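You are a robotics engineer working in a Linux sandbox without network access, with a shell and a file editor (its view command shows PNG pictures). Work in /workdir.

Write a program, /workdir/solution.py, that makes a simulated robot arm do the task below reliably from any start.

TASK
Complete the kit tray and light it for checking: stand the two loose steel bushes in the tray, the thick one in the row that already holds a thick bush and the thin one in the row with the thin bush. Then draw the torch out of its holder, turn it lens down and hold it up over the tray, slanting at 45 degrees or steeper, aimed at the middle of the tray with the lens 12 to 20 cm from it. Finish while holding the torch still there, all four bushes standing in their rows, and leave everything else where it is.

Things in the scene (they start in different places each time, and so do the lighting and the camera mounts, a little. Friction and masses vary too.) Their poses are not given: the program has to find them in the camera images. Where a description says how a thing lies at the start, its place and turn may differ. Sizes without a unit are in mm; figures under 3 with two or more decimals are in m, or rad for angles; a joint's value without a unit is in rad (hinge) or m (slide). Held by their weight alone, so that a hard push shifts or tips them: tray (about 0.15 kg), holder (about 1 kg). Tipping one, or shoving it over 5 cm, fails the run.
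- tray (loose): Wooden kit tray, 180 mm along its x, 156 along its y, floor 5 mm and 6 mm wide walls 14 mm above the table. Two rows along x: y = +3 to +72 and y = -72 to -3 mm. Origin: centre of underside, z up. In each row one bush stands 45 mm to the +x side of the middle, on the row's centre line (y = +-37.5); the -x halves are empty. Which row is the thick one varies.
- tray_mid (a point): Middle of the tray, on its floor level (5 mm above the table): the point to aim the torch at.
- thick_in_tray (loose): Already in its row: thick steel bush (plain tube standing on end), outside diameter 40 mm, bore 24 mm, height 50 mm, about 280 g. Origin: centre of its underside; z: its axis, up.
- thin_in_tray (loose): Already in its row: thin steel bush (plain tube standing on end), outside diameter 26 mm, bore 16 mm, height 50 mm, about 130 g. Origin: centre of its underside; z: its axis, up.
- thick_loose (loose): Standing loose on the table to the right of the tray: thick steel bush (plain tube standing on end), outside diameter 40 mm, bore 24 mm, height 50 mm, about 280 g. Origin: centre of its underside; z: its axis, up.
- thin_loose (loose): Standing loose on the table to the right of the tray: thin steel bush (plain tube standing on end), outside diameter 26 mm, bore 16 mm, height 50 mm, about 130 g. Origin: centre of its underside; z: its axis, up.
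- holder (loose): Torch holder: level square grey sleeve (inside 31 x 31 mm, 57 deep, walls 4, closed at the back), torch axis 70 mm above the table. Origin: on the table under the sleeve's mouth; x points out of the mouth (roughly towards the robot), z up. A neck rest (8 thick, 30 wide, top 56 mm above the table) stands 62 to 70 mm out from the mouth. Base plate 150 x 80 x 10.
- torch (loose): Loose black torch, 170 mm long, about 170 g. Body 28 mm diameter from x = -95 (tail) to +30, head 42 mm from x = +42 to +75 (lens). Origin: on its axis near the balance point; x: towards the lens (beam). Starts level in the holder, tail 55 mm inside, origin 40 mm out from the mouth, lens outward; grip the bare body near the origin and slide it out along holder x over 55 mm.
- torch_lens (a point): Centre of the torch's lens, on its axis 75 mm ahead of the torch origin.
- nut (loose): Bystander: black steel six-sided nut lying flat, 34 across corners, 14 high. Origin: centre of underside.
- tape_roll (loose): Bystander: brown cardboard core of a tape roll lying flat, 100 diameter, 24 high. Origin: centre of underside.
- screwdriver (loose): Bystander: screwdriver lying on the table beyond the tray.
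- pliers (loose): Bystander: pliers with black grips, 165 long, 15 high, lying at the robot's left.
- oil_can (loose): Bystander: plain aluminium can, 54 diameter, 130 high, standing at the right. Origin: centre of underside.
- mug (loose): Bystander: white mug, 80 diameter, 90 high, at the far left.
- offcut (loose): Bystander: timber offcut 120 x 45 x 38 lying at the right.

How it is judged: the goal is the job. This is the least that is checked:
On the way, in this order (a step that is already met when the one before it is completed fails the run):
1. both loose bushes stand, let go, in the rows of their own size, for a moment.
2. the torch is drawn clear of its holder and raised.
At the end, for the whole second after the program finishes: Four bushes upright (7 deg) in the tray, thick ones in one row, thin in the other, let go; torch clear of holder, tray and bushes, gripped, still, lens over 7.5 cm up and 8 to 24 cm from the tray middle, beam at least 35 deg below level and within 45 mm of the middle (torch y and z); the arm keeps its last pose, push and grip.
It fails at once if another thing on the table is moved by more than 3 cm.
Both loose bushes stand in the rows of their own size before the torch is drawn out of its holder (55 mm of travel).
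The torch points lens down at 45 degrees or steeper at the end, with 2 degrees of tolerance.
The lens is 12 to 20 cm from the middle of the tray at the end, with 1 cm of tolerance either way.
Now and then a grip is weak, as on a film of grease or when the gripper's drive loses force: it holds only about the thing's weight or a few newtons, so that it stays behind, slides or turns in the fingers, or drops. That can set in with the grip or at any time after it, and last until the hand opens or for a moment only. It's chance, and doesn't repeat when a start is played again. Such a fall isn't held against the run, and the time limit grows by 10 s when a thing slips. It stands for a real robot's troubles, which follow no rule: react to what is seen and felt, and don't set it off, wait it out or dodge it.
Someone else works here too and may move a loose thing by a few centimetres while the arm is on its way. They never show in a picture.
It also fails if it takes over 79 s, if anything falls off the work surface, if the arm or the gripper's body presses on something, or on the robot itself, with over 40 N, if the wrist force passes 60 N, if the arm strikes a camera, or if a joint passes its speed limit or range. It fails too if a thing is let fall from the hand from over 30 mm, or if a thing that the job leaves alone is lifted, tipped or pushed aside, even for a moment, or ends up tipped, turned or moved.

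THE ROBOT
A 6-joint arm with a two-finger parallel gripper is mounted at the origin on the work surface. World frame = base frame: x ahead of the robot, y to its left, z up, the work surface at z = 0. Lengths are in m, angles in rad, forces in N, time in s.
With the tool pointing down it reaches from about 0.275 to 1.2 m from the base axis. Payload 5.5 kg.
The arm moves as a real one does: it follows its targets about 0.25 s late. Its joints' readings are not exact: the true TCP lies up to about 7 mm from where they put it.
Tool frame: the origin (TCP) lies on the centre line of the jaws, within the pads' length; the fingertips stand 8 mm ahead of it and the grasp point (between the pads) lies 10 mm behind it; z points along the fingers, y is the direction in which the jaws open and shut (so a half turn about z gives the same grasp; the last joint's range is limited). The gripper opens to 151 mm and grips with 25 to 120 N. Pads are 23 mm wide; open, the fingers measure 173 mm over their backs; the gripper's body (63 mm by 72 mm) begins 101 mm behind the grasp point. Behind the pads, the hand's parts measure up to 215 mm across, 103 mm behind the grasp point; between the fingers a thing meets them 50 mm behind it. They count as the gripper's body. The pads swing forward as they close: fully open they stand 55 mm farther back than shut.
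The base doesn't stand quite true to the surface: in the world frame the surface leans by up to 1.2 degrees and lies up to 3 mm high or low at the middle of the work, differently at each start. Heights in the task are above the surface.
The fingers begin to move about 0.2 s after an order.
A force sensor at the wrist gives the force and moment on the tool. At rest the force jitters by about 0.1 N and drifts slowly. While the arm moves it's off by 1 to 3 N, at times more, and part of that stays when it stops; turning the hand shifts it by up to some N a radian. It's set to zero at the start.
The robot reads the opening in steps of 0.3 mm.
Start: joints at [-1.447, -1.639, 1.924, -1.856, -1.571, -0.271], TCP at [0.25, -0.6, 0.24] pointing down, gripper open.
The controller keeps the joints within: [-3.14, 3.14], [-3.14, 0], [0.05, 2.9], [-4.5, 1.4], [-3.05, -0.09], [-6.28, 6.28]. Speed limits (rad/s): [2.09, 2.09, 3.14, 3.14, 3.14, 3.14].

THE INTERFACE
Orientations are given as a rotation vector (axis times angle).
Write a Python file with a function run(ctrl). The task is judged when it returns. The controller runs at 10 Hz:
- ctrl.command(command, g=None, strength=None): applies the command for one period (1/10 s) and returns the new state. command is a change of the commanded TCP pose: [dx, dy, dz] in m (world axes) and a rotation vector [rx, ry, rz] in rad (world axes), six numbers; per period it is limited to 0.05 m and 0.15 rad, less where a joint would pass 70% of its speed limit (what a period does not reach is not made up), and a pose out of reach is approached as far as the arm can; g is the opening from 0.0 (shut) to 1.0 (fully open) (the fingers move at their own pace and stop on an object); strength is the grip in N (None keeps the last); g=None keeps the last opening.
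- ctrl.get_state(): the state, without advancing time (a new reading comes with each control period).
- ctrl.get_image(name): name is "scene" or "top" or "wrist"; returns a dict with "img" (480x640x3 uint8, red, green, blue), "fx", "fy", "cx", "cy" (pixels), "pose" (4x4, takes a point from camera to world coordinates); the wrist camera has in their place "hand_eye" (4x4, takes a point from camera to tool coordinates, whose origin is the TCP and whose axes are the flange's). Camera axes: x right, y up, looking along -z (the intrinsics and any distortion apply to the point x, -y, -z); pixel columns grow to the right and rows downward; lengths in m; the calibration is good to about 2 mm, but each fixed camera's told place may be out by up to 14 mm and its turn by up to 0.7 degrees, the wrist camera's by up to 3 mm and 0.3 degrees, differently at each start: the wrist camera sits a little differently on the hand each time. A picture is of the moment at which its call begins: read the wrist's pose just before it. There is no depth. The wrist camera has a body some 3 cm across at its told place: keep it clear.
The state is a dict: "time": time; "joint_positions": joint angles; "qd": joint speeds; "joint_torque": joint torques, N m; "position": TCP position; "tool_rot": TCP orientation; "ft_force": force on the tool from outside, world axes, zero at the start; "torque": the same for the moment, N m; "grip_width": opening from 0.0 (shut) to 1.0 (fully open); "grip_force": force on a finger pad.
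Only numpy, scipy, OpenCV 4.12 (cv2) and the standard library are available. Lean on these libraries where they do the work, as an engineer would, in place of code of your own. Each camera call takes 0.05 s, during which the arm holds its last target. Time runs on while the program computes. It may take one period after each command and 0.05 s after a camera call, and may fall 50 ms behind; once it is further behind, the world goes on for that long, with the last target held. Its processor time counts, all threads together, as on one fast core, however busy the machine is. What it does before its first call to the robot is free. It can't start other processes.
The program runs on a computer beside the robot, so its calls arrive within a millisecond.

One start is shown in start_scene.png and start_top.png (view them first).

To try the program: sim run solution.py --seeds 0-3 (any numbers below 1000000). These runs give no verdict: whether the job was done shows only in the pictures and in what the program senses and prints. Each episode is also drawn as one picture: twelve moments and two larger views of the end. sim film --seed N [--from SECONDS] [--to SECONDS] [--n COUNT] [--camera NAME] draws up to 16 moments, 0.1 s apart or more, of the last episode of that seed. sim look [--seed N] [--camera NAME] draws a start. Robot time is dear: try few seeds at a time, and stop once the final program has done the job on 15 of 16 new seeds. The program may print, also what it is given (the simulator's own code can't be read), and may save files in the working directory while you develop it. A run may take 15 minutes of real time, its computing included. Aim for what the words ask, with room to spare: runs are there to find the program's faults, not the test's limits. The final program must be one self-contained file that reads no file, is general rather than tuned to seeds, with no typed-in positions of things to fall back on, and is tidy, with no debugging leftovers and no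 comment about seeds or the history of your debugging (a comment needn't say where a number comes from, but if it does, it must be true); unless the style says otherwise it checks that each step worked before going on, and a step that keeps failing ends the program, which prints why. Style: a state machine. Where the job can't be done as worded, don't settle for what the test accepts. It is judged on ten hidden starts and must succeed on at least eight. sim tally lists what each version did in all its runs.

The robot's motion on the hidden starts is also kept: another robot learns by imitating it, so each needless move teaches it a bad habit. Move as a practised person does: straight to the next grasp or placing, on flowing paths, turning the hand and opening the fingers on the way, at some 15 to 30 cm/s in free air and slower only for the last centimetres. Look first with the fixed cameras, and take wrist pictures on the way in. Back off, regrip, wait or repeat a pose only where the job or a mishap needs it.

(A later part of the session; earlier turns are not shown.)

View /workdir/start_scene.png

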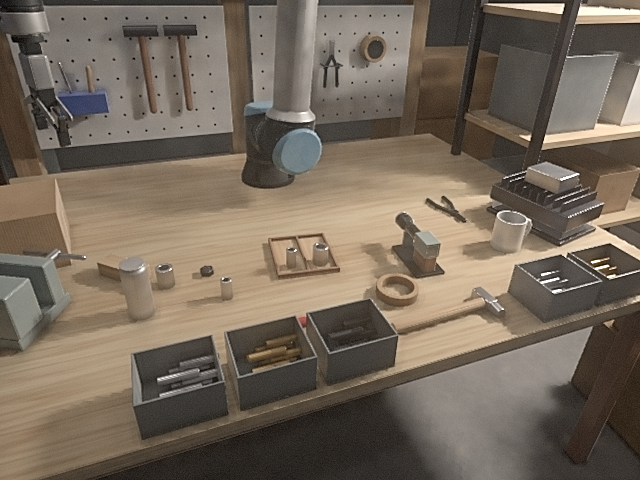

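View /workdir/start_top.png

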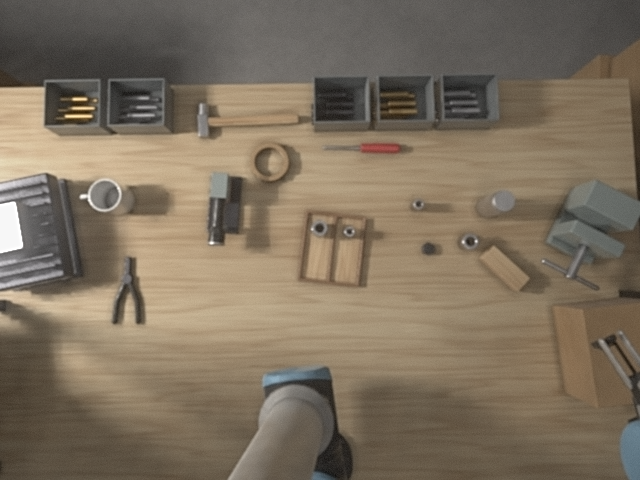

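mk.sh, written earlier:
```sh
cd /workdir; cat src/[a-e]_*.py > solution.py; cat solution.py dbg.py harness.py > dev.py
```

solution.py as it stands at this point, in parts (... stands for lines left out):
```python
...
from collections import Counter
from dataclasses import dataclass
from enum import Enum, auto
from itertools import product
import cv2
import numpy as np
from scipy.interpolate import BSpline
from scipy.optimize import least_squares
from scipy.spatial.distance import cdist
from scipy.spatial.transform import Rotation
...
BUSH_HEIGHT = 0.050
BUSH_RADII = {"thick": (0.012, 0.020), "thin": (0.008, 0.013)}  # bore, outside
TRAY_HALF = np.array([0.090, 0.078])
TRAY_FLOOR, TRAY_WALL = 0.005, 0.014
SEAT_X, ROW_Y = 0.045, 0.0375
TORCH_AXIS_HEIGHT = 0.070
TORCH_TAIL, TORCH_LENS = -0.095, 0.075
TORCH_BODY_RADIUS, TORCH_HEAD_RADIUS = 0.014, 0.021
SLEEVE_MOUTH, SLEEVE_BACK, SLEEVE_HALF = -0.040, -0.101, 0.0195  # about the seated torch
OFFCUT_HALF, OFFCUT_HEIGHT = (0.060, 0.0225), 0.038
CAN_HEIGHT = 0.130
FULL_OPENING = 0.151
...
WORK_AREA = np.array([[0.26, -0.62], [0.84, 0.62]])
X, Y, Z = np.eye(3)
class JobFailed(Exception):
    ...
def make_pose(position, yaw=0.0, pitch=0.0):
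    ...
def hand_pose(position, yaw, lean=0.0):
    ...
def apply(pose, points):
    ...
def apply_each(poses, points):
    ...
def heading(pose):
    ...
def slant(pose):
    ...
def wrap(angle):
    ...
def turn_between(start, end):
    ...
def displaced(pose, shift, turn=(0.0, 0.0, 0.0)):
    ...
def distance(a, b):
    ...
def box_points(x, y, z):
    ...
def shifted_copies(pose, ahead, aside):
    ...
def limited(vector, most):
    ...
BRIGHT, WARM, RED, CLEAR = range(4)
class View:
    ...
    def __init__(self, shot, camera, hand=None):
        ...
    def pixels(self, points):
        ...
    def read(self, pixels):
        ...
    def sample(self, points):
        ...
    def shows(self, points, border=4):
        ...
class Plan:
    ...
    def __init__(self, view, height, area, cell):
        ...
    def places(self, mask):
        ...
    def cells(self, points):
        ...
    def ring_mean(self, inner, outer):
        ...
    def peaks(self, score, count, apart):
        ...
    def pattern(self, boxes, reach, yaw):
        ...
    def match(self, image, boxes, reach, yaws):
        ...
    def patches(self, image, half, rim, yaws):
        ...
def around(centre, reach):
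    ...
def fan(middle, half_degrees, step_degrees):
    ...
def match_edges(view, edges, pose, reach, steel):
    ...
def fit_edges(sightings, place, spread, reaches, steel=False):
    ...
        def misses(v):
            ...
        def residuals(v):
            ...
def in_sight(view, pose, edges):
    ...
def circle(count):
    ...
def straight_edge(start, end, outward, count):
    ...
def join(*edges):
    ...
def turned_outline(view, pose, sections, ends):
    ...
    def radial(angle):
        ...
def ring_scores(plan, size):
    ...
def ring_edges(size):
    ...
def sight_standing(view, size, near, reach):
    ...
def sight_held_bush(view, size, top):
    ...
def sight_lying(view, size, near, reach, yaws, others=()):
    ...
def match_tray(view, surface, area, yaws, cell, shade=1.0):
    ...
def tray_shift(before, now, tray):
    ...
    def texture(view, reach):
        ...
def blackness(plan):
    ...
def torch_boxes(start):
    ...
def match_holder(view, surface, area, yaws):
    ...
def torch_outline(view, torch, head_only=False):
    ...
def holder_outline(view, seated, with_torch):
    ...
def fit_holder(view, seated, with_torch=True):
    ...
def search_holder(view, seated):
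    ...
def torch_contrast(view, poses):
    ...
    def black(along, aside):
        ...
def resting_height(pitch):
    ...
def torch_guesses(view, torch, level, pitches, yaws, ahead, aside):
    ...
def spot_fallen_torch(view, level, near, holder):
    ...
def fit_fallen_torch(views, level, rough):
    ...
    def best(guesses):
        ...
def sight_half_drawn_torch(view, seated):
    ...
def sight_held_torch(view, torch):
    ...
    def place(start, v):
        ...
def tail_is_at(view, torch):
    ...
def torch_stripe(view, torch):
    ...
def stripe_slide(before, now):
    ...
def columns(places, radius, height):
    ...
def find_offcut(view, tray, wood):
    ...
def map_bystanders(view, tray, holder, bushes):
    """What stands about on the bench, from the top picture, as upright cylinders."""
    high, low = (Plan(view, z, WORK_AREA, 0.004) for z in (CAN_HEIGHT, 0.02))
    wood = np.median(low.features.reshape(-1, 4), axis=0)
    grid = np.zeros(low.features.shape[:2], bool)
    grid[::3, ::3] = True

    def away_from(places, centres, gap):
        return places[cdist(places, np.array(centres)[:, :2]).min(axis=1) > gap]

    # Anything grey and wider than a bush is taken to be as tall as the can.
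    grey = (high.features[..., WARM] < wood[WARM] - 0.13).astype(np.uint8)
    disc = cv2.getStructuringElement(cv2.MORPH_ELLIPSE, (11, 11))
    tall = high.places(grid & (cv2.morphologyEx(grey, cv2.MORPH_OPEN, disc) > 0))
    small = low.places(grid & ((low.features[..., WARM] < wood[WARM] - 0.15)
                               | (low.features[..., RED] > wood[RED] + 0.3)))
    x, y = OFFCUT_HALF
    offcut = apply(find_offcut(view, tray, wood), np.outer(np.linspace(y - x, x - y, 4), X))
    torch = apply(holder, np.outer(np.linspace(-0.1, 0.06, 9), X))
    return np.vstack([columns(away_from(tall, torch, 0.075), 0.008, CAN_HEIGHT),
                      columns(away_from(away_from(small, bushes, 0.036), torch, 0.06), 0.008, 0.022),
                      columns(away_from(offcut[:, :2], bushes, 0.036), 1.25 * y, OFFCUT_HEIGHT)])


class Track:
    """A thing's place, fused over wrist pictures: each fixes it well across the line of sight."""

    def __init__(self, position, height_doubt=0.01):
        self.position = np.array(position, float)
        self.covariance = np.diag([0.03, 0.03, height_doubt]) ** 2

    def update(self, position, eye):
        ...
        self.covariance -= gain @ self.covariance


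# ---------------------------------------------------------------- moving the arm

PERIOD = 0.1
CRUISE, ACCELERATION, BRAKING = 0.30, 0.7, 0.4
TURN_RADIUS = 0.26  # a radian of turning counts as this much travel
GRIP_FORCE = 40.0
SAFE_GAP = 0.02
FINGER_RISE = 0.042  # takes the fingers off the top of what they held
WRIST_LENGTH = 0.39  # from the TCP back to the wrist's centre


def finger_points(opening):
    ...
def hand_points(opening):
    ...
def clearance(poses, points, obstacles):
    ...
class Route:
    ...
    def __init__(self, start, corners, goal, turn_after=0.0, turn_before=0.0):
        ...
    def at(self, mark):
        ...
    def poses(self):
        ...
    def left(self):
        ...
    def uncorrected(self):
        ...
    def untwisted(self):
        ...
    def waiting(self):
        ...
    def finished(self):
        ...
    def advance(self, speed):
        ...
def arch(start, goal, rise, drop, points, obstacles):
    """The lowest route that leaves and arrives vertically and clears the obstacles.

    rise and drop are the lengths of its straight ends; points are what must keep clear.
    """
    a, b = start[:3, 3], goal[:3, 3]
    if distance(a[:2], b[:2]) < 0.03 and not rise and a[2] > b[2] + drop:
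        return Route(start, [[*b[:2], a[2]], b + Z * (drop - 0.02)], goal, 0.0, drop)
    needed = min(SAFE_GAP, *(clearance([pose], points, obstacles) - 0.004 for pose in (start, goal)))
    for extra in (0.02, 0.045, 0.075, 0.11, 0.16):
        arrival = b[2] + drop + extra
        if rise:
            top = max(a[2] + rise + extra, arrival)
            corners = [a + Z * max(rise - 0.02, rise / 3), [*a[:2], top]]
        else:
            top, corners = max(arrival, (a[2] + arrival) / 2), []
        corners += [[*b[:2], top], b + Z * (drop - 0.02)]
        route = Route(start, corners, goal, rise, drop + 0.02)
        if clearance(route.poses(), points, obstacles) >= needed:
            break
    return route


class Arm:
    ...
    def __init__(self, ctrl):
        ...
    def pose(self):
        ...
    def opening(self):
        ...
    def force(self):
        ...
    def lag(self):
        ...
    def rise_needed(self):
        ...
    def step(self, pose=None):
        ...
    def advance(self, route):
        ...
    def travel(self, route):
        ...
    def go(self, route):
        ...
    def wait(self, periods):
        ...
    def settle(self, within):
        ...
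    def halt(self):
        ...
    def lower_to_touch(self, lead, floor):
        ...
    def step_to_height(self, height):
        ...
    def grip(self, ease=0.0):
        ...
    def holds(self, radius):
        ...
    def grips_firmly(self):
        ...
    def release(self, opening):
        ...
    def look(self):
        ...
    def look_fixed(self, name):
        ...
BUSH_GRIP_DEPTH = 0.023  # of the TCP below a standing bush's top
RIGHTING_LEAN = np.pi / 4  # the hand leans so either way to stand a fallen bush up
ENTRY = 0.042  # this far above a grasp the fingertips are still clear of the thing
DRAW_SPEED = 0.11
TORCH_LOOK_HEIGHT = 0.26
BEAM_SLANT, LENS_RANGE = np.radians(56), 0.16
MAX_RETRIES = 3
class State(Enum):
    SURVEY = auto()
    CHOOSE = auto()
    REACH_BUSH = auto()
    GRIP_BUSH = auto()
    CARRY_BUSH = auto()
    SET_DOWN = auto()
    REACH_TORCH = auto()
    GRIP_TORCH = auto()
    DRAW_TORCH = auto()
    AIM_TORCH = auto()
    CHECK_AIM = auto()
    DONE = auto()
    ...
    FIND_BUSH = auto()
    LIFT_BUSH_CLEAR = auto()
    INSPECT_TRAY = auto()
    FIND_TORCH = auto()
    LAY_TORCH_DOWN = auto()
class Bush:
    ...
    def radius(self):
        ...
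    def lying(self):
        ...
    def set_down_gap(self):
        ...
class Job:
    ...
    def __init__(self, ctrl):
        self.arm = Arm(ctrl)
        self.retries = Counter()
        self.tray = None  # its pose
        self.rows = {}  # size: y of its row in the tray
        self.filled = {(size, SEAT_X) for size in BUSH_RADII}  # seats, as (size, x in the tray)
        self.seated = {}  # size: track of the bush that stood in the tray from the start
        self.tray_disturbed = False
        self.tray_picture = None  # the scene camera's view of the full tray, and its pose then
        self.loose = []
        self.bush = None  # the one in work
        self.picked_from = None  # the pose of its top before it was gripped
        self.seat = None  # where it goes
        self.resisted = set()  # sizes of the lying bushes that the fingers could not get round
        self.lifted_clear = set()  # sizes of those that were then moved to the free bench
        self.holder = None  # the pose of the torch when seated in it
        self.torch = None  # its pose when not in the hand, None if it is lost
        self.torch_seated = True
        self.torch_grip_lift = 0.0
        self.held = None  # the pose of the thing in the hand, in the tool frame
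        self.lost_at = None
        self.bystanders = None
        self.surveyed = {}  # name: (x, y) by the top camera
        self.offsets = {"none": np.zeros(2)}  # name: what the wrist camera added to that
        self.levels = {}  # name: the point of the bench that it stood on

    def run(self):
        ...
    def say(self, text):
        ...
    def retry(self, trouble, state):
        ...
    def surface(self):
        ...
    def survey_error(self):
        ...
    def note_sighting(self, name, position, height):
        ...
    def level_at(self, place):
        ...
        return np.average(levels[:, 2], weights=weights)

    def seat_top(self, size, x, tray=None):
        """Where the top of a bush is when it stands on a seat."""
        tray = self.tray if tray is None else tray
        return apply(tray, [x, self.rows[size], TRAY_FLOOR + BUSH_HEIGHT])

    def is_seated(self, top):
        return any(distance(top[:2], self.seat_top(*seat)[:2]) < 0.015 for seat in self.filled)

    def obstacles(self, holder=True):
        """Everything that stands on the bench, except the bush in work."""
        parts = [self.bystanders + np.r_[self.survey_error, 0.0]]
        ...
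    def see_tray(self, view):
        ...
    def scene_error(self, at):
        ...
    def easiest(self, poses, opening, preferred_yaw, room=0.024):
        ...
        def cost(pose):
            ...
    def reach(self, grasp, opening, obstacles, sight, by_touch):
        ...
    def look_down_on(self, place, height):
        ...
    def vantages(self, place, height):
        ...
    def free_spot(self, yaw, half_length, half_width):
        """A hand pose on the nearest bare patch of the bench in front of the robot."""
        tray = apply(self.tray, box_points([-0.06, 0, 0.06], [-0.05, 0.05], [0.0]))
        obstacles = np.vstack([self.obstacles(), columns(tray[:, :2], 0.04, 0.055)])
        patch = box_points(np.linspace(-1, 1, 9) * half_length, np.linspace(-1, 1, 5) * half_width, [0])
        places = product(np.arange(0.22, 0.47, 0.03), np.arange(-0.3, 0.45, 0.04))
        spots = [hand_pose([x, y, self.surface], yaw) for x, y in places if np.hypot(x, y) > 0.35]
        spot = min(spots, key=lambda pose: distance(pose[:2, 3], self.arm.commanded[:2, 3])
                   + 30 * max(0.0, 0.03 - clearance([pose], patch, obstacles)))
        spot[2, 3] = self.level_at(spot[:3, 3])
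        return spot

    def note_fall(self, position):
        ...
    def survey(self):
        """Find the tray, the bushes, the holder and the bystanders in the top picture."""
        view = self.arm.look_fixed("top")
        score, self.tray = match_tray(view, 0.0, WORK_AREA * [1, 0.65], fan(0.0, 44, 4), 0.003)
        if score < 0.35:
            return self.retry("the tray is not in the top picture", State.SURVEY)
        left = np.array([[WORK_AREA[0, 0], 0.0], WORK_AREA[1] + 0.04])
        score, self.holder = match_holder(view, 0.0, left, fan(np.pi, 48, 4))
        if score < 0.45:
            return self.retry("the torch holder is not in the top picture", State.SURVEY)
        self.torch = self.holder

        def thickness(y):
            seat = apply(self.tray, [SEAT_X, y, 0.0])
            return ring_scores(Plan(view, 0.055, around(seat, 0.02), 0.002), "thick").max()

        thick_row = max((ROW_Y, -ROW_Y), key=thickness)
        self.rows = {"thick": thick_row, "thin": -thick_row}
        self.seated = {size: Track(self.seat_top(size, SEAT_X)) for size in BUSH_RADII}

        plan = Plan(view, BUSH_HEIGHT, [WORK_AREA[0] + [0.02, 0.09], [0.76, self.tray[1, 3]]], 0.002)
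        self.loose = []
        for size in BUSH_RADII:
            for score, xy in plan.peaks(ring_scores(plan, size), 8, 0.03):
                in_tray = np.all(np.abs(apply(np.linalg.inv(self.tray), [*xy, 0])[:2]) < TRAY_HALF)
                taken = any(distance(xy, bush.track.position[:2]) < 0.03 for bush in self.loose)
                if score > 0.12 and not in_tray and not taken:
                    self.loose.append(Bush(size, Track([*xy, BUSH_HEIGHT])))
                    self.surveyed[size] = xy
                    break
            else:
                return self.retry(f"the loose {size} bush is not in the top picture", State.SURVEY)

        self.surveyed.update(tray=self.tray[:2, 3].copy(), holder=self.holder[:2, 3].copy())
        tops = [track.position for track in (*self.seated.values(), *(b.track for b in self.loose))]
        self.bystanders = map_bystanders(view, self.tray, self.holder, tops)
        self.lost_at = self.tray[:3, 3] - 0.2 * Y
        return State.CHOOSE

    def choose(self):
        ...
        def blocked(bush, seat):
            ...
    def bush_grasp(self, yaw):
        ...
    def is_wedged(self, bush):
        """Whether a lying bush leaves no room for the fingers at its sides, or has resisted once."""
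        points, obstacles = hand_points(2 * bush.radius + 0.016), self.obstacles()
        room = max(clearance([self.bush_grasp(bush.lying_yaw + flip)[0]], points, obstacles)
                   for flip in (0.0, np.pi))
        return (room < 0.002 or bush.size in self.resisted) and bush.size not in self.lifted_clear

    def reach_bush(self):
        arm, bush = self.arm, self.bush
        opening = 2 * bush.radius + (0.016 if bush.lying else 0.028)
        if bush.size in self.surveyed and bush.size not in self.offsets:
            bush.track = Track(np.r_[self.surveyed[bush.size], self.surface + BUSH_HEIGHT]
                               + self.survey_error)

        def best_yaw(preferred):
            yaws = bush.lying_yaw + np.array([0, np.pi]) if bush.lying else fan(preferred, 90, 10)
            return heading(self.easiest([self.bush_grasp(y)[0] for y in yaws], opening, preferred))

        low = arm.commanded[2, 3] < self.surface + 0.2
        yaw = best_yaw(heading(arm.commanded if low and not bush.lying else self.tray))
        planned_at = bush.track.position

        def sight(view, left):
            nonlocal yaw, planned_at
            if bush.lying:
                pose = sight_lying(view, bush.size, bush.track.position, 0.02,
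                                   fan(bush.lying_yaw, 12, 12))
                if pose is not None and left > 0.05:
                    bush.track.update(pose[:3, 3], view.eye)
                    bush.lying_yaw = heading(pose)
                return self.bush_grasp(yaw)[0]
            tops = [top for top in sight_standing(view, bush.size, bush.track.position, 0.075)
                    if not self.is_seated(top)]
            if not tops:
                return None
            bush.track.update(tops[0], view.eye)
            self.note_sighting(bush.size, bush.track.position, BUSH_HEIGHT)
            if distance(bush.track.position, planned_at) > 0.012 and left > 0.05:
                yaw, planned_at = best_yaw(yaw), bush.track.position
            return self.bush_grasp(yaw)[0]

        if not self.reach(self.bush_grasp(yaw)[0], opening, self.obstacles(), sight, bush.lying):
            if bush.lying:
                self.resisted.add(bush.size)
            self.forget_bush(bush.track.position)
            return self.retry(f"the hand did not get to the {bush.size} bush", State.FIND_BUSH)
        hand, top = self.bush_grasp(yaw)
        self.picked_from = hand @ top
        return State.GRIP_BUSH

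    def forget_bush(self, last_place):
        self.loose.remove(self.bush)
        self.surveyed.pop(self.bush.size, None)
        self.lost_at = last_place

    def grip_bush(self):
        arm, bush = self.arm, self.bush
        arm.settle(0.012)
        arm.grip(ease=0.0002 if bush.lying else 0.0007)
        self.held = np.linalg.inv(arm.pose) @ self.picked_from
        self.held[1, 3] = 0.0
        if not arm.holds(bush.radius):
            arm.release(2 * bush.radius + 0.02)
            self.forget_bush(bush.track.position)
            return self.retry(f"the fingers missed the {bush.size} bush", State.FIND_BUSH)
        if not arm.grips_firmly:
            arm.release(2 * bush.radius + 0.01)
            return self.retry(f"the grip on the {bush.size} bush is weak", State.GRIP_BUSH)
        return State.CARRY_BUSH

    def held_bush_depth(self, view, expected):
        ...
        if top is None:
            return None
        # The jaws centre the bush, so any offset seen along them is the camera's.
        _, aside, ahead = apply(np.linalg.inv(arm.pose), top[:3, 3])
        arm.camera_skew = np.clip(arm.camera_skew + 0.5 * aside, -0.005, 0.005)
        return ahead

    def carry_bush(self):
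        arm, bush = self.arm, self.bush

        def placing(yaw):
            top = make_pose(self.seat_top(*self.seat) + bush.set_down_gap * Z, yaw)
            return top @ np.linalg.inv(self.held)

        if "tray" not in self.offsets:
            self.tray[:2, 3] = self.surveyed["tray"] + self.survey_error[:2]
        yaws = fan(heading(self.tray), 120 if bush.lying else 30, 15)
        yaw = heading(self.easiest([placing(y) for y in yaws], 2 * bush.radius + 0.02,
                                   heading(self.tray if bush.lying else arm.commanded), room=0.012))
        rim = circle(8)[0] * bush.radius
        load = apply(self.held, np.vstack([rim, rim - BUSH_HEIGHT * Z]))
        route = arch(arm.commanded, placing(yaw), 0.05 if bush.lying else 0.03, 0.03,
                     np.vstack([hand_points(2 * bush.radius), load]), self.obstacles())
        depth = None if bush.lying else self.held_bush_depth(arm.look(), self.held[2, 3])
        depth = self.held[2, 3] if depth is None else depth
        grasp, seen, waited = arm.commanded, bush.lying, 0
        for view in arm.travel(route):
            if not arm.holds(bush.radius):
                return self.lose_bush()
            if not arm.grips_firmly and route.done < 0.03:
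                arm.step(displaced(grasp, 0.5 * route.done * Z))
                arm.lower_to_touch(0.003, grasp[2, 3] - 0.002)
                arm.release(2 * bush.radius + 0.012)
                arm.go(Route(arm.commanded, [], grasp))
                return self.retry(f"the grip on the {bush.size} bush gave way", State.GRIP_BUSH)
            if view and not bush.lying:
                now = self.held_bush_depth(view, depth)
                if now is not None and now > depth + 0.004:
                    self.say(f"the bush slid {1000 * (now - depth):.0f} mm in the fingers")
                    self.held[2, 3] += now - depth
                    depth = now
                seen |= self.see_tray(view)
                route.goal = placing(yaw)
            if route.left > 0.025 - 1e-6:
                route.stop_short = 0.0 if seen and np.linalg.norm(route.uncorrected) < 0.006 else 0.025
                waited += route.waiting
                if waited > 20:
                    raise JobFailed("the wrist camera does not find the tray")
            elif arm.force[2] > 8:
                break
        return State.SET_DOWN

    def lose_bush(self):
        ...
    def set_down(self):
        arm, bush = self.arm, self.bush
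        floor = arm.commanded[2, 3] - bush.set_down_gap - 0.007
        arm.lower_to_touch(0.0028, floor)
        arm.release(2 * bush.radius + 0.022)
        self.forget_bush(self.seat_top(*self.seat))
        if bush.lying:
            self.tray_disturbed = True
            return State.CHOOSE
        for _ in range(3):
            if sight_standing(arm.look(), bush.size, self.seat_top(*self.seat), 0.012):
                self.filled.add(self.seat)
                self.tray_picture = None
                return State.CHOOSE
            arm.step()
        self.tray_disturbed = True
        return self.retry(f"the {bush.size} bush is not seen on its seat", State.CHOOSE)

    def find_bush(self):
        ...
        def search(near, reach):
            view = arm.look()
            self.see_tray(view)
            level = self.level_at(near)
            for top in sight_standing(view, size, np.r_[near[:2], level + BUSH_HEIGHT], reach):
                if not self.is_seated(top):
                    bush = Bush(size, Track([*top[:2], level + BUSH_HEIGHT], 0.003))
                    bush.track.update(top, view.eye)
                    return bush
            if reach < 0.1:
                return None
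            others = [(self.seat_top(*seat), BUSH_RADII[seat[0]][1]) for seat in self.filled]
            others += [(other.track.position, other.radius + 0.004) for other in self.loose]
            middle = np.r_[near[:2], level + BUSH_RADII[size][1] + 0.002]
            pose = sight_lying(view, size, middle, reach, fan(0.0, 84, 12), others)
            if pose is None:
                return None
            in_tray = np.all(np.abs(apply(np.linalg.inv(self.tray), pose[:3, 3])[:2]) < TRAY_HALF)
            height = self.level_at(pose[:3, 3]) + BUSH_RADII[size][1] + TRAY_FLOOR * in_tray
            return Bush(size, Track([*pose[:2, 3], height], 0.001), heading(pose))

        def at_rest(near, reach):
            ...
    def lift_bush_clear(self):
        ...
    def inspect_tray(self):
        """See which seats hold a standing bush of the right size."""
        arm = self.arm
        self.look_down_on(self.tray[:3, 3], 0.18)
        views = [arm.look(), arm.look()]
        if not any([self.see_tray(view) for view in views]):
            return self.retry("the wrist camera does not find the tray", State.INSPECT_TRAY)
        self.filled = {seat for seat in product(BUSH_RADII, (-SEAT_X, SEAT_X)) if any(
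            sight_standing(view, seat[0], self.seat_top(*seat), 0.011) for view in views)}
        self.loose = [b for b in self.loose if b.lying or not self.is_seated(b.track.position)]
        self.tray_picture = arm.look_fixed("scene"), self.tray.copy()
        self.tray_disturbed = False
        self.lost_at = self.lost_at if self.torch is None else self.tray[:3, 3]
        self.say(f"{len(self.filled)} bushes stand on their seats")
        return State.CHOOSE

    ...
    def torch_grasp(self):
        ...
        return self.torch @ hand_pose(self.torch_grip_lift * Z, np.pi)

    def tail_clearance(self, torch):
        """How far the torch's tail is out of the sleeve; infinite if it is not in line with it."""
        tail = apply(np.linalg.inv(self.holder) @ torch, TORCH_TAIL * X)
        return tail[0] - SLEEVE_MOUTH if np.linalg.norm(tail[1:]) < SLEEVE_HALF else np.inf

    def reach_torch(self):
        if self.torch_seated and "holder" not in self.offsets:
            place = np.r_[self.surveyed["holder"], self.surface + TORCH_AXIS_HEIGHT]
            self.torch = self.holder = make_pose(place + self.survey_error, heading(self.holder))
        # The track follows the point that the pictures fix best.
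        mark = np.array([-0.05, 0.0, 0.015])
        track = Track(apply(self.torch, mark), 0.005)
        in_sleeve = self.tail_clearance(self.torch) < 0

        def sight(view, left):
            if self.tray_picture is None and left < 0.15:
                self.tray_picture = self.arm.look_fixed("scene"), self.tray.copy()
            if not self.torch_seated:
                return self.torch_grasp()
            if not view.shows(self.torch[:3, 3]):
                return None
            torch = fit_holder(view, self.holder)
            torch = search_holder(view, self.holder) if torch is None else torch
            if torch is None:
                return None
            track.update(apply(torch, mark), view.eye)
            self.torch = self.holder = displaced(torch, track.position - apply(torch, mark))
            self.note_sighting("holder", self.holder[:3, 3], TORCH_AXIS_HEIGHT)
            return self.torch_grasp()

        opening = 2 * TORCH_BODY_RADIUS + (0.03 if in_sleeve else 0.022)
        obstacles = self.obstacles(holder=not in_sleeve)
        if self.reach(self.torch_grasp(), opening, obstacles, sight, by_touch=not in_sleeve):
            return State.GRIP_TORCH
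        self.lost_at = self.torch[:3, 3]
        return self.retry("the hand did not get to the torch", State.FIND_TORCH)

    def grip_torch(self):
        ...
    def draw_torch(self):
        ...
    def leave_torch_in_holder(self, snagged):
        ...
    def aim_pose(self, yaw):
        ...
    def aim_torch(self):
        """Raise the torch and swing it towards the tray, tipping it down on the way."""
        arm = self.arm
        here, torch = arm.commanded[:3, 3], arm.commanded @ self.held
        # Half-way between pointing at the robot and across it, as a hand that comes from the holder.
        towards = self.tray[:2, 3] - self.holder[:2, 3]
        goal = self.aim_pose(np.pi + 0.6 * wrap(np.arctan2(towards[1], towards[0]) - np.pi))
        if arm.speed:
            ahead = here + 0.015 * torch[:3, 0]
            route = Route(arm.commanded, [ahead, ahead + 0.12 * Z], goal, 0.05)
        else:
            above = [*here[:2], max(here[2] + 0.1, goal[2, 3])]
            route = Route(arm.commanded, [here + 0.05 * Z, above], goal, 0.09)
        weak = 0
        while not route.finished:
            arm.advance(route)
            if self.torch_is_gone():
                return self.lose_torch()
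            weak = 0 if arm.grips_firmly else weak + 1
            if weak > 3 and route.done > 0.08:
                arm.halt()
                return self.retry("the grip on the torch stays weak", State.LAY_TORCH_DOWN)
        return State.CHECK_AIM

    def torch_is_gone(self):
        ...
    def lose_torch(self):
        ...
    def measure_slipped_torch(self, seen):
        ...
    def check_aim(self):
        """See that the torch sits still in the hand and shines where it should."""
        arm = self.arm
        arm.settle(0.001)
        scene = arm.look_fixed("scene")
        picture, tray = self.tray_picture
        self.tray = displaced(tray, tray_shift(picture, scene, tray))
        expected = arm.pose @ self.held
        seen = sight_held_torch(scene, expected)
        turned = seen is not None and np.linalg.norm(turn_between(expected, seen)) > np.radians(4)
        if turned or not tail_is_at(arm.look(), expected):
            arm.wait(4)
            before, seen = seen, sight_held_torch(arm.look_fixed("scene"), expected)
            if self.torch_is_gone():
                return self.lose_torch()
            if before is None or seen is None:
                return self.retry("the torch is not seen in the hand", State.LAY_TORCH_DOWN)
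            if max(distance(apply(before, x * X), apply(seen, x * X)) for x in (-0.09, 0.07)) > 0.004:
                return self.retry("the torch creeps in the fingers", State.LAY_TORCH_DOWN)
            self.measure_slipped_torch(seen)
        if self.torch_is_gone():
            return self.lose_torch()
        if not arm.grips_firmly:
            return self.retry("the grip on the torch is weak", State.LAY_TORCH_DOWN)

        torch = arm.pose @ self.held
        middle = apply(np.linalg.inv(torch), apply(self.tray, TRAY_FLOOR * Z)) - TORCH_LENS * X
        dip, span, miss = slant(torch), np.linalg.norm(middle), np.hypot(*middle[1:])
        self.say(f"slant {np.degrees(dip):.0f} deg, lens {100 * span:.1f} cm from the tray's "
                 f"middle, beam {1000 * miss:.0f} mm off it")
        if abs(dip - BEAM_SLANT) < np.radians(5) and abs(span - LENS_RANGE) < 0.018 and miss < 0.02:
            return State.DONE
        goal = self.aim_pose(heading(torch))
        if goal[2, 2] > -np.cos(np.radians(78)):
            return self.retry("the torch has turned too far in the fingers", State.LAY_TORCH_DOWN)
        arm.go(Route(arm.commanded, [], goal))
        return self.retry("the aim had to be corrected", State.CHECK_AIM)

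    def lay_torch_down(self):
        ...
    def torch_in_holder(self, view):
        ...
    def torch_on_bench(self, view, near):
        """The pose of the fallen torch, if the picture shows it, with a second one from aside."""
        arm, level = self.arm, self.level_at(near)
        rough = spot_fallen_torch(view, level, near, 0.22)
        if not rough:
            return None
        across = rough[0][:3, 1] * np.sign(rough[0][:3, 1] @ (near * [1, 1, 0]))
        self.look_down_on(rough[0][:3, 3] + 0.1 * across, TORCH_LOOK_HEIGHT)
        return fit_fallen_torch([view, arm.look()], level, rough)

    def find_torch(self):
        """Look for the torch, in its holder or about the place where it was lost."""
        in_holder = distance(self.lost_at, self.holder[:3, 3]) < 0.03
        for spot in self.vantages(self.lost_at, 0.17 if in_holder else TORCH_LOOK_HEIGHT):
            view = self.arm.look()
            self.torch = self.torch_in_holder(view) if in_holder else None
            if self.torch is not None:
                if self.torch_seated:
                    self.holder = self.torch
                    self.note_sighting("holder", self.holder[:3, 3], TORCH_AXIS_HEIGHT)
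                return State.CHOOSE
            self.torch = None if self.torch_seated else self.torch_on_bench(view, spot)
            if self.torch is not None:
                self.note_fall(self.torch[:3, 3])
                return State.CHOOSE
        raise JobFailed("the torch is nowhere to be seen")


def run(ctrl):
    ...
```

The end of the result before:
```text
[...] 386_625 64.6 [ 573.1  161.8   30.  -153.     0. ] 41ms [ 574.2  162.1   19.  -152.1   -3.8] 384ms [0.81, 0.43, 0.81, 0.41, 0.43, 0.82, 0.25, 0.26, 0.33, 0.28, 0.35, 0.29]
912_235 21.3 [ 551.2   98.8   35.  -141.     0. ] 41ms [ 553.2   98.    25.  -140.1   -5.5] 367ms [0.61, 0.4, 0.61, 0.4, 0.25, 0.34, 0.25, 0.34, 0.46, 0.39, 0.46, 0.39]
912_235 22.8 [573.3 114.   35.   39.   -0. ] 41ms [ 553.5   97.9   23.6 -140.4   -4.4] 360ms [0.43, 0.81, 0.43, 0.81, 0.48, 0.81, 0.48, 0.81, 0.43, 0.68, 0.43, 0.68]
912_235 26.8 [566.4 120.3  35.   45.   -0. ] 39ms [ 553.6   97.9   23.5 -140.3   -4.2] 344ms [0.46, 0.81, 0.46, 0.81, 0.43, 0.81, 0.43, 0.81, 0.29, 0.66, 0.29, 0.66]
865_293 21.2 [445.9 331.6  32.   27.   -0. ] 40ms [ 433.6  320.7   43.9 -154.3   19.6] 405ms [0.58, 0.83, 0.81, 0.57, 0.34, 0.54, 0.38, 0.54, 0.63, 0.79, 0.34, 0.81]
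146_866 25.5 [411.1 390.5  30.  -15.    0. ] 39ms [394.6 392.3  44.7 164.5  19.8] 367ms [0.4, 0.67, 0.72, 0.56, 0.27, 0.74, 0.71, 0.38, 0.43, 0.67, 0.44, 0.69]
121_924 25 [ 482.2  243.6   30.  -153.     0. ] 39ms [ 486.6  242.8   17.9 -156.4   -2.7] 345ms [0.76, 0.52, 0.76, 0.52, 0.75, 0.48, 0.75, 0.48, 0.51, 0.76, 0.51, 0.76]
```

```bash
cd /workdir && python3 - <<'E'
p='src/e_job.py';s=open(p).read()
old=s[s.index('        rough = spot_fallen_torch('):s.index('    def find_torch')]
new='''        rough = spot_fallen_torch(view, level, near, self.holder)
        if not rough:
            return None
        # The second look is from the side that keeps the torch out from under the fingers.
        across = rough[0][:3, 1] * -np.sign(rough[0][:3, 1] @ arm.commanded[:3, 0])
        self.look_down_on(rough[0][:3, 3] + 0.1 * across, TORCH_LOOK_HEIGHT)
        return fit_fallen_torch([view, arm.look()], level, rough)

'''
s=s.replace(old,new)
s=s.replace("bush.set_down_gap - 0.007","bush.set_down_gap - 0.009").replace("now > depth + 0.004","now > depth + 0.005")
open(p,'w').write(s)
p='src/d_arm.py';s=open(p).read()
s=s.replace("TURN_RADIUS = 0.26","TURN_RADIUS = 0.29")
open(p,'w').write(s)
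E
sh mk.sh; python3 - <<'E'
import ast,re,collections
s=open('/workdir/solution.py').read();t=ast.parse(s)
names=collections.Counter(re.findall(r'[A-Za-z_]\w*',s))
defs=set()
for n in ast.walk(t):
    if isinstance(n,(ast.FunctionDef,ast.ClassDef)): defs.add(n.name)
    if isinstance(n,ast.Name) and isinstance(n.ctx,ast.Store): defs.add(n.id)
    if isinstance(n,ast.Attribute) and isinstance(n.ctx,ast.Store): defs.add(n.attr)
    if isinstance(n,ast.alias): defs.add(n.asname or n.name)
print('once',[d for d in defs if names[d]==1])
for f in ast.walk(t):
    if isinstance(f,ast.FunctionDef):
        st={n.id for n in ast.walk(f) if isinstance(n,ast.Name) and isinstance(n.ctx,ast.Store)}|{a.arg for a in f.args.args}
        ld={n.id for n in ast.walk(f) if isinstance(n,ast.Name) and isinstance(n.ctx,ast.Load)}
        u=st-ld-{'_','self'}
        if u: print(f.name,u)
import builtins
allld={n.id for n in ast.walk(t) if isinstance(n,ast.Name) and isinstance(n.ctx,ast.Load)}
args={a.arg for f in ast.walk(t) if isinstance(f,(ast.FunctionDef,ast.Lambda)) for a in f.args.args+([f.args.vararg] if f.args.vararg else [])}
print('undefined',allld-defs-args-set(dir(builtins)))
# per-function scope check
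import symtable
g={x.get_name() for x in symtable.symtable(s,'s','exec').get_symbols() if x.is_assigned() or x.is_imported() or x.is_namespace()}|set(dir(builtins))
def walk(tb):
    for x in tb.get_symbols():
        if x.is_global() and x.get_name() not in g: print('global?',tb.get_name(),x.get_name())
    for c in tb.get_children(): walk(c)
walk(symtable.symtable(s,'s','exec'))
print([(i+1,len(l)) for i,l in enumerate(s.split('\n')) if len(l)>100])
E
cat dbg.py harness.py
```

```text
once ['lift_bush_clear', 'grip_bush', 'carry_bush', 'grip_torch', 'find_bush', 'inspect_tray', 'draw_torch', 'reach_bush', 'aim_torch', 'choose', 'find_torch', 'lay_torch_down', 'survey', 'check_aim', 'set_down', 'reach_torch']
undefined {'failure'}
[(697, 101), (836, 101), (1256, 104), (1290, 101), (1349, 101), (1467, 103), (1703, 101), (1758, 102)]

class Job(Job):
    def set_down(self):
        a=self.arm; z=a.commanded[2,3]-self.bush.set_down_gap; old=a.release
        def rel(o):
            print('      contact %.1f mm from estimate, F %.1f; tray z %.1f; yaw %.0f'%(1000*(a.pose[2,3]-z),a.force[2],1000*self.surface,np.degrees(heading(a.pose)))); old(o)
        a.release=rel
        try: return super().set_down()
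        finally: a.release=old
    def grip_torch(self):
        r=super().grip_torch()
        print('      levels',{k:round(1000*float(v[2]),1) for k,v in self.levels.items()},'skew %.1f'%(1000*self.arm.camera_skew),'width %.1f'%(1000*self.arm.opening),self.arm.force.round(1))
        return r

# ======== development harness: logs pictures and states
import pickle as _pk, time as _tm, traceback as _tb
_run = run
class _Log:
    def __init__(s, c): s.c=c; s.shots=[]; s.states=[]; s.hook=globals().get('HOOK')
    def get_state(s): return s.c.get_state()
    def get_image(s, n):
        st=s.c.get_state(); im=s.c.get_image(n); s.shots.append((n,st,im)); return im
    def command(s, cmd, g=None, strength=None):
        if s.hook: cmd,g,strength=s.hook(s,cmd,g,strength)
        st=s.c.command(cmd,g=g,strength=strength); s.states.append((np.array(cmd),g,st)); return st
def run(ctrl):
    L=_Log(ctrl)
    try: _run(L)
    except Exception: print(_tb.format_exc())
    for n in ('scene','top','wrist'): L.get_image(n)
    name='data/run_%d_%d'%(_tm.time(), L.shots[0][2]['img'].sum()%1000)
    print('log',name)
    shots=[(n,st,{**im,'img':cv2.imencode('.jpg',im['img'],[cv2.IMWRITE_JPEG_QUALITY,97,cv2.IMWRITE_JPEG_SAMPLING_FACTOR,cv2.IMWRITE_JPEG_SAMPLING_FACTOR_444])[1]}) for n,st,im in L.shots]
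    for k in range(0,len(shots),120): _pk.dump((shots[k:k+120],L.states),open(name+'.%d.pkl'%(k//120),'wb'))
```

```bash
cd /workdir && python3 - <<'E'
def sub(p,*pairs):
    s=open(p).read()
    for a,b in pairs:
        assert s.count(a)==1,a
        s=s.replace(a,b)
    open(p,'w').write(s)
sub('src/c_things.py',
('''    return np.vstack([columns(away_from(tall, torch, 0.075), 0.008, CAN_HEIGHT),
                      columns(away_from(away_from(small, bushes, 0.036), torch, 0.06), 0.008, 0.022),
''','''    small = away_from(away_from(small, bushes, 0.036), torch, 0.06)
    return np.vstack([columns(away_from(tall, torch, 0.075), 0.008, CAN_HEIGHT),
                      columns(small, 0.008, 0.022),
'''),
('''class Track:''','''# ---------------------------------------------------------------- tracking

class Track:'''))
sub('src/d_arm.py',
('''    needed = min(SAFE_GAP, *(clearance([pose], points, obstacles) - 0.004 for pose in (start, goal)))
''','''    needed = min(SAFE_GAP, clearance([start, goal], points, obstacles) - 0.004)
'''))
sub('src/e_job.py',
('''        patch = box_points(np.linspace(-1, 1, 9) * half_length, np.linspace(-1, 1, 5) * half_width, [0])
''','''        patch = box_points(np.linspace(-half_length, half_length, 9),
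                           np.linspace(-half_width, half_width, 5), [0.0])
'''),
('''        plan = Plan(view, BUSH_HEIGHT, [WORK_AREA[0] + [0.02, 0.09], [0.76, self.tray[1, 3]]], 0.002)
''','''        right = [WORK_AREA[0] + [0.02, 0.09], [WORK_AREA[1, 0] - 0.08, self.tray[1, 3]]]
        plan = Plan(view, BUSH_HEIGHT, right, 0.002)
'''),
('''        self.lost_at = self.tray[:3, 3] - 0.2 * Y
''',''),
('''        self.lost_at = None
''','''        self.lost_at = None  # where the search for a missing thing begins
'''),
('''"""Whether a lying bush leaves no room for the fingers at its sides, or has resisted once."""''','''"""Whether a lying bush leaves the fingers no room at its sides, or has resisted once."""'''),
('''                route.stop_short = 0.0 if seen and np.linalg.norm(route.uncorrected) < 0.006 else 0.025
''','''                lined_up = seen and np.linalg.norm(route.uncorrected) < 0.006
                route.stop_short = 0.0 if lined_up else 0.025
'''),
('''        # Half-way between pointing at the robot and across it, as a hand that comes from the holder.
''','''        # The beam heads between the line to the robot and the line from the holder to the tray.
'''),
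('''            if max(distance(apply(before, x * X), apply(seen, x * X)) for x in (-0.09, 0.07)) > 0.004:
''','''            ends = (TORCH_TAIL * X, TORCH_LENS * X)
            if max(distance(apply(before, end), apply(seen, end)) for end in ends) > 0.004:
'''),
('''                in_tray = np.all(np.abs(apply(np.linalg.inv(self.tray), [*xy, 0])[:2]) < TRAY_HALF)
''',''),
('''score > 0.12 and not in_tray and not taken''','''score > 0.12 and not self.is_in_tray(xy) and not taken'''),
('''            in_tray = np.all(np.abs(apply(np.linalg.inv(self.tray), pose[:3, 3])[:2]) < TRAY_HALF)
            height = self.level_at(pose[:3, 3]) + BUSH_RADII[size][1] + TRAY_FLOOR * in_tray
            return Bush(size, Track([*pose[:2, 3], height], 0.001), heading(pose))
''','''            xy = pose[:2, 3]
            height = self.level_at(xy) + BUSH_RADII[size][1] + TRAY_FLOOR * self.is_in_tray(xy)
            return Bush(size, Track([*xy, height], 0.001), heading(pose))
'''),
('''    def is_seated(self, top):''','''    def is_in_tray(self, xy):
        return np.all(np.abs(apply(np.linalg.inv(self.tray), [*xy, 0.0])[:2]) < TRAY_HALF)

    def is_seated(self, top):'''),
('''        self.torch_grip_lift = 0.0
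''','''        self.torch_grip_lift = 0.0  # grows if the fingertips catch on the holder
'''),
('''        self.bystanders = None
''','''        self.bystanders = None  # as upright cylinders
'''),
('''        self.tray_disturbed = False
        self.tray_picture = None  #''','''        self.tray_disturbed = False  # something fell near it, so it has to be inspected
        self.tray_picture = None  #'''),
('''    def reach_bush(self):
''','''    def reach_bush(self):
        """Go to the bush, opening and turning the hand and following the bush on the way."""
'''),
('''    def grip_bush(self):
''','''    def grip_bush(self):
        """Close the fingers; their opening and force tell whether they have the bush."""
'''),
('''    def carry_bush(self):
''','''    def carry_bush(self):
        """Take the bush to just above its seat, watching both the bush and the tray."""
'''),
('''    def set_down(self):
''','''    def set_down(self):
        """Lower the bush until it touches, let go, and see that it stands on its seat."""
'''),
('''    def reach_torch(self):
''','''    def reach_torch(self):
        """Go to the torch, following the holder on the way if the torch is seated in it."""
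'''),
('''    def grip_torch(self):
''','''    def grip_torch(self):
        """Close the fingers; their opening and force tell whether they have the torch."""
'''),
)
E
sh mk.sh; awk 'length>100' solution.py; sim run dev.py --seeds 30-31 | grep -v "printed\|drawn"
```

```text
seed 30: ran (24.26 s, 0.26 s of it while the program computed)
  peaks (forces smoothed over 0.04 s; joint_speed as a share of its limit): {'wrist_N': 19.85, 'joint_speed': 0.54}
      0.0 s  SURVEY
      0.0 s  REACH_BUSH
      3.6 s  GRIP_BUSH
      4.1 s  CARRY_BUSH
      6.3 s  SET_DOWN
          contact -5.3 mm from estimate, F 10.4; tray z 4.7; yaw 4
      8.1 s  REACH_BUSH
     10.5 s  GRIP_BUSH
     10.9 s  CARRY_BUSH
     11.4 s  the bush slid 5 mm in the fingers
     13.1 s  SET_DOWN
          contact -7.8 mm from estimate, F 9.0; tray z 3.2; yaw 3
     15.1 s  REACH_TORCH
     18.1 s  GRIP_TORCH
          levels {'thin': 3.2, 'tray': 3.2, 'thick': 6.0, 'holder': 3.7} skew 0.7 width 25.1 [-1.5  0.7  6.1]
     18.8 s  DRAW_TORCH
     19.8 s  AIM_TORCH
     22.2 s  CHECK_AIM
     22.7 s  slant 56 deg, lens 16.0 cm from the tray's middle, beam 1 mm off it
     22.7 s  DONE
    log data/run_1799216682_876
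seed 31: ran (23.13 s, 0.23 s of it while the program computed)
  peaks (forces smoothed over 0.04 s; joint_speed as a share of its limit): {'wrist_N': 21.35, 'joint_speed': 0.41}; upsets: ['thick_loose was moved 18 mm at 2.5 s']
      0.0 s  SURVEY
      0.0 s  REACH_BUSH
      3.6 s  GRIP_BUSH
      4.1 s  CARRY_BUSH
      6.2 s  SET_DOWN
          contact -6.8 mm from estimate, F 14.8; tray z 3.9; yaw 0
      8.3 s  REACH_BUSH
     10.8 s  GRIP_BUSH
     11.2 s  CARRY_BUSH
     13.1 s  SET_DOWN
          contact -1.4 mm from estimate, F 4.0; tray z 3.8; yaw -31
     14.3 s  REACH_TORCH
     17.5 s  GRIP_TORCH
          levels {'thin': -4.5, 'tray': 3.8, 'thick': 3.9, 'holder': 7.9} skew 2.9 width 25.1 [-1.6 -0.6  7.8]
     18.1 s  DRAW_TORCH
     19.0 s  AIM_TORCH
     21.0 s  CHECK_AIM
     21.6 s  slant 56 deg, lens 16.0 cm from the tray's middle, beam 1 mm off it
     21.6 s  DONE
    log data/run_1799216664_330
2 run
```

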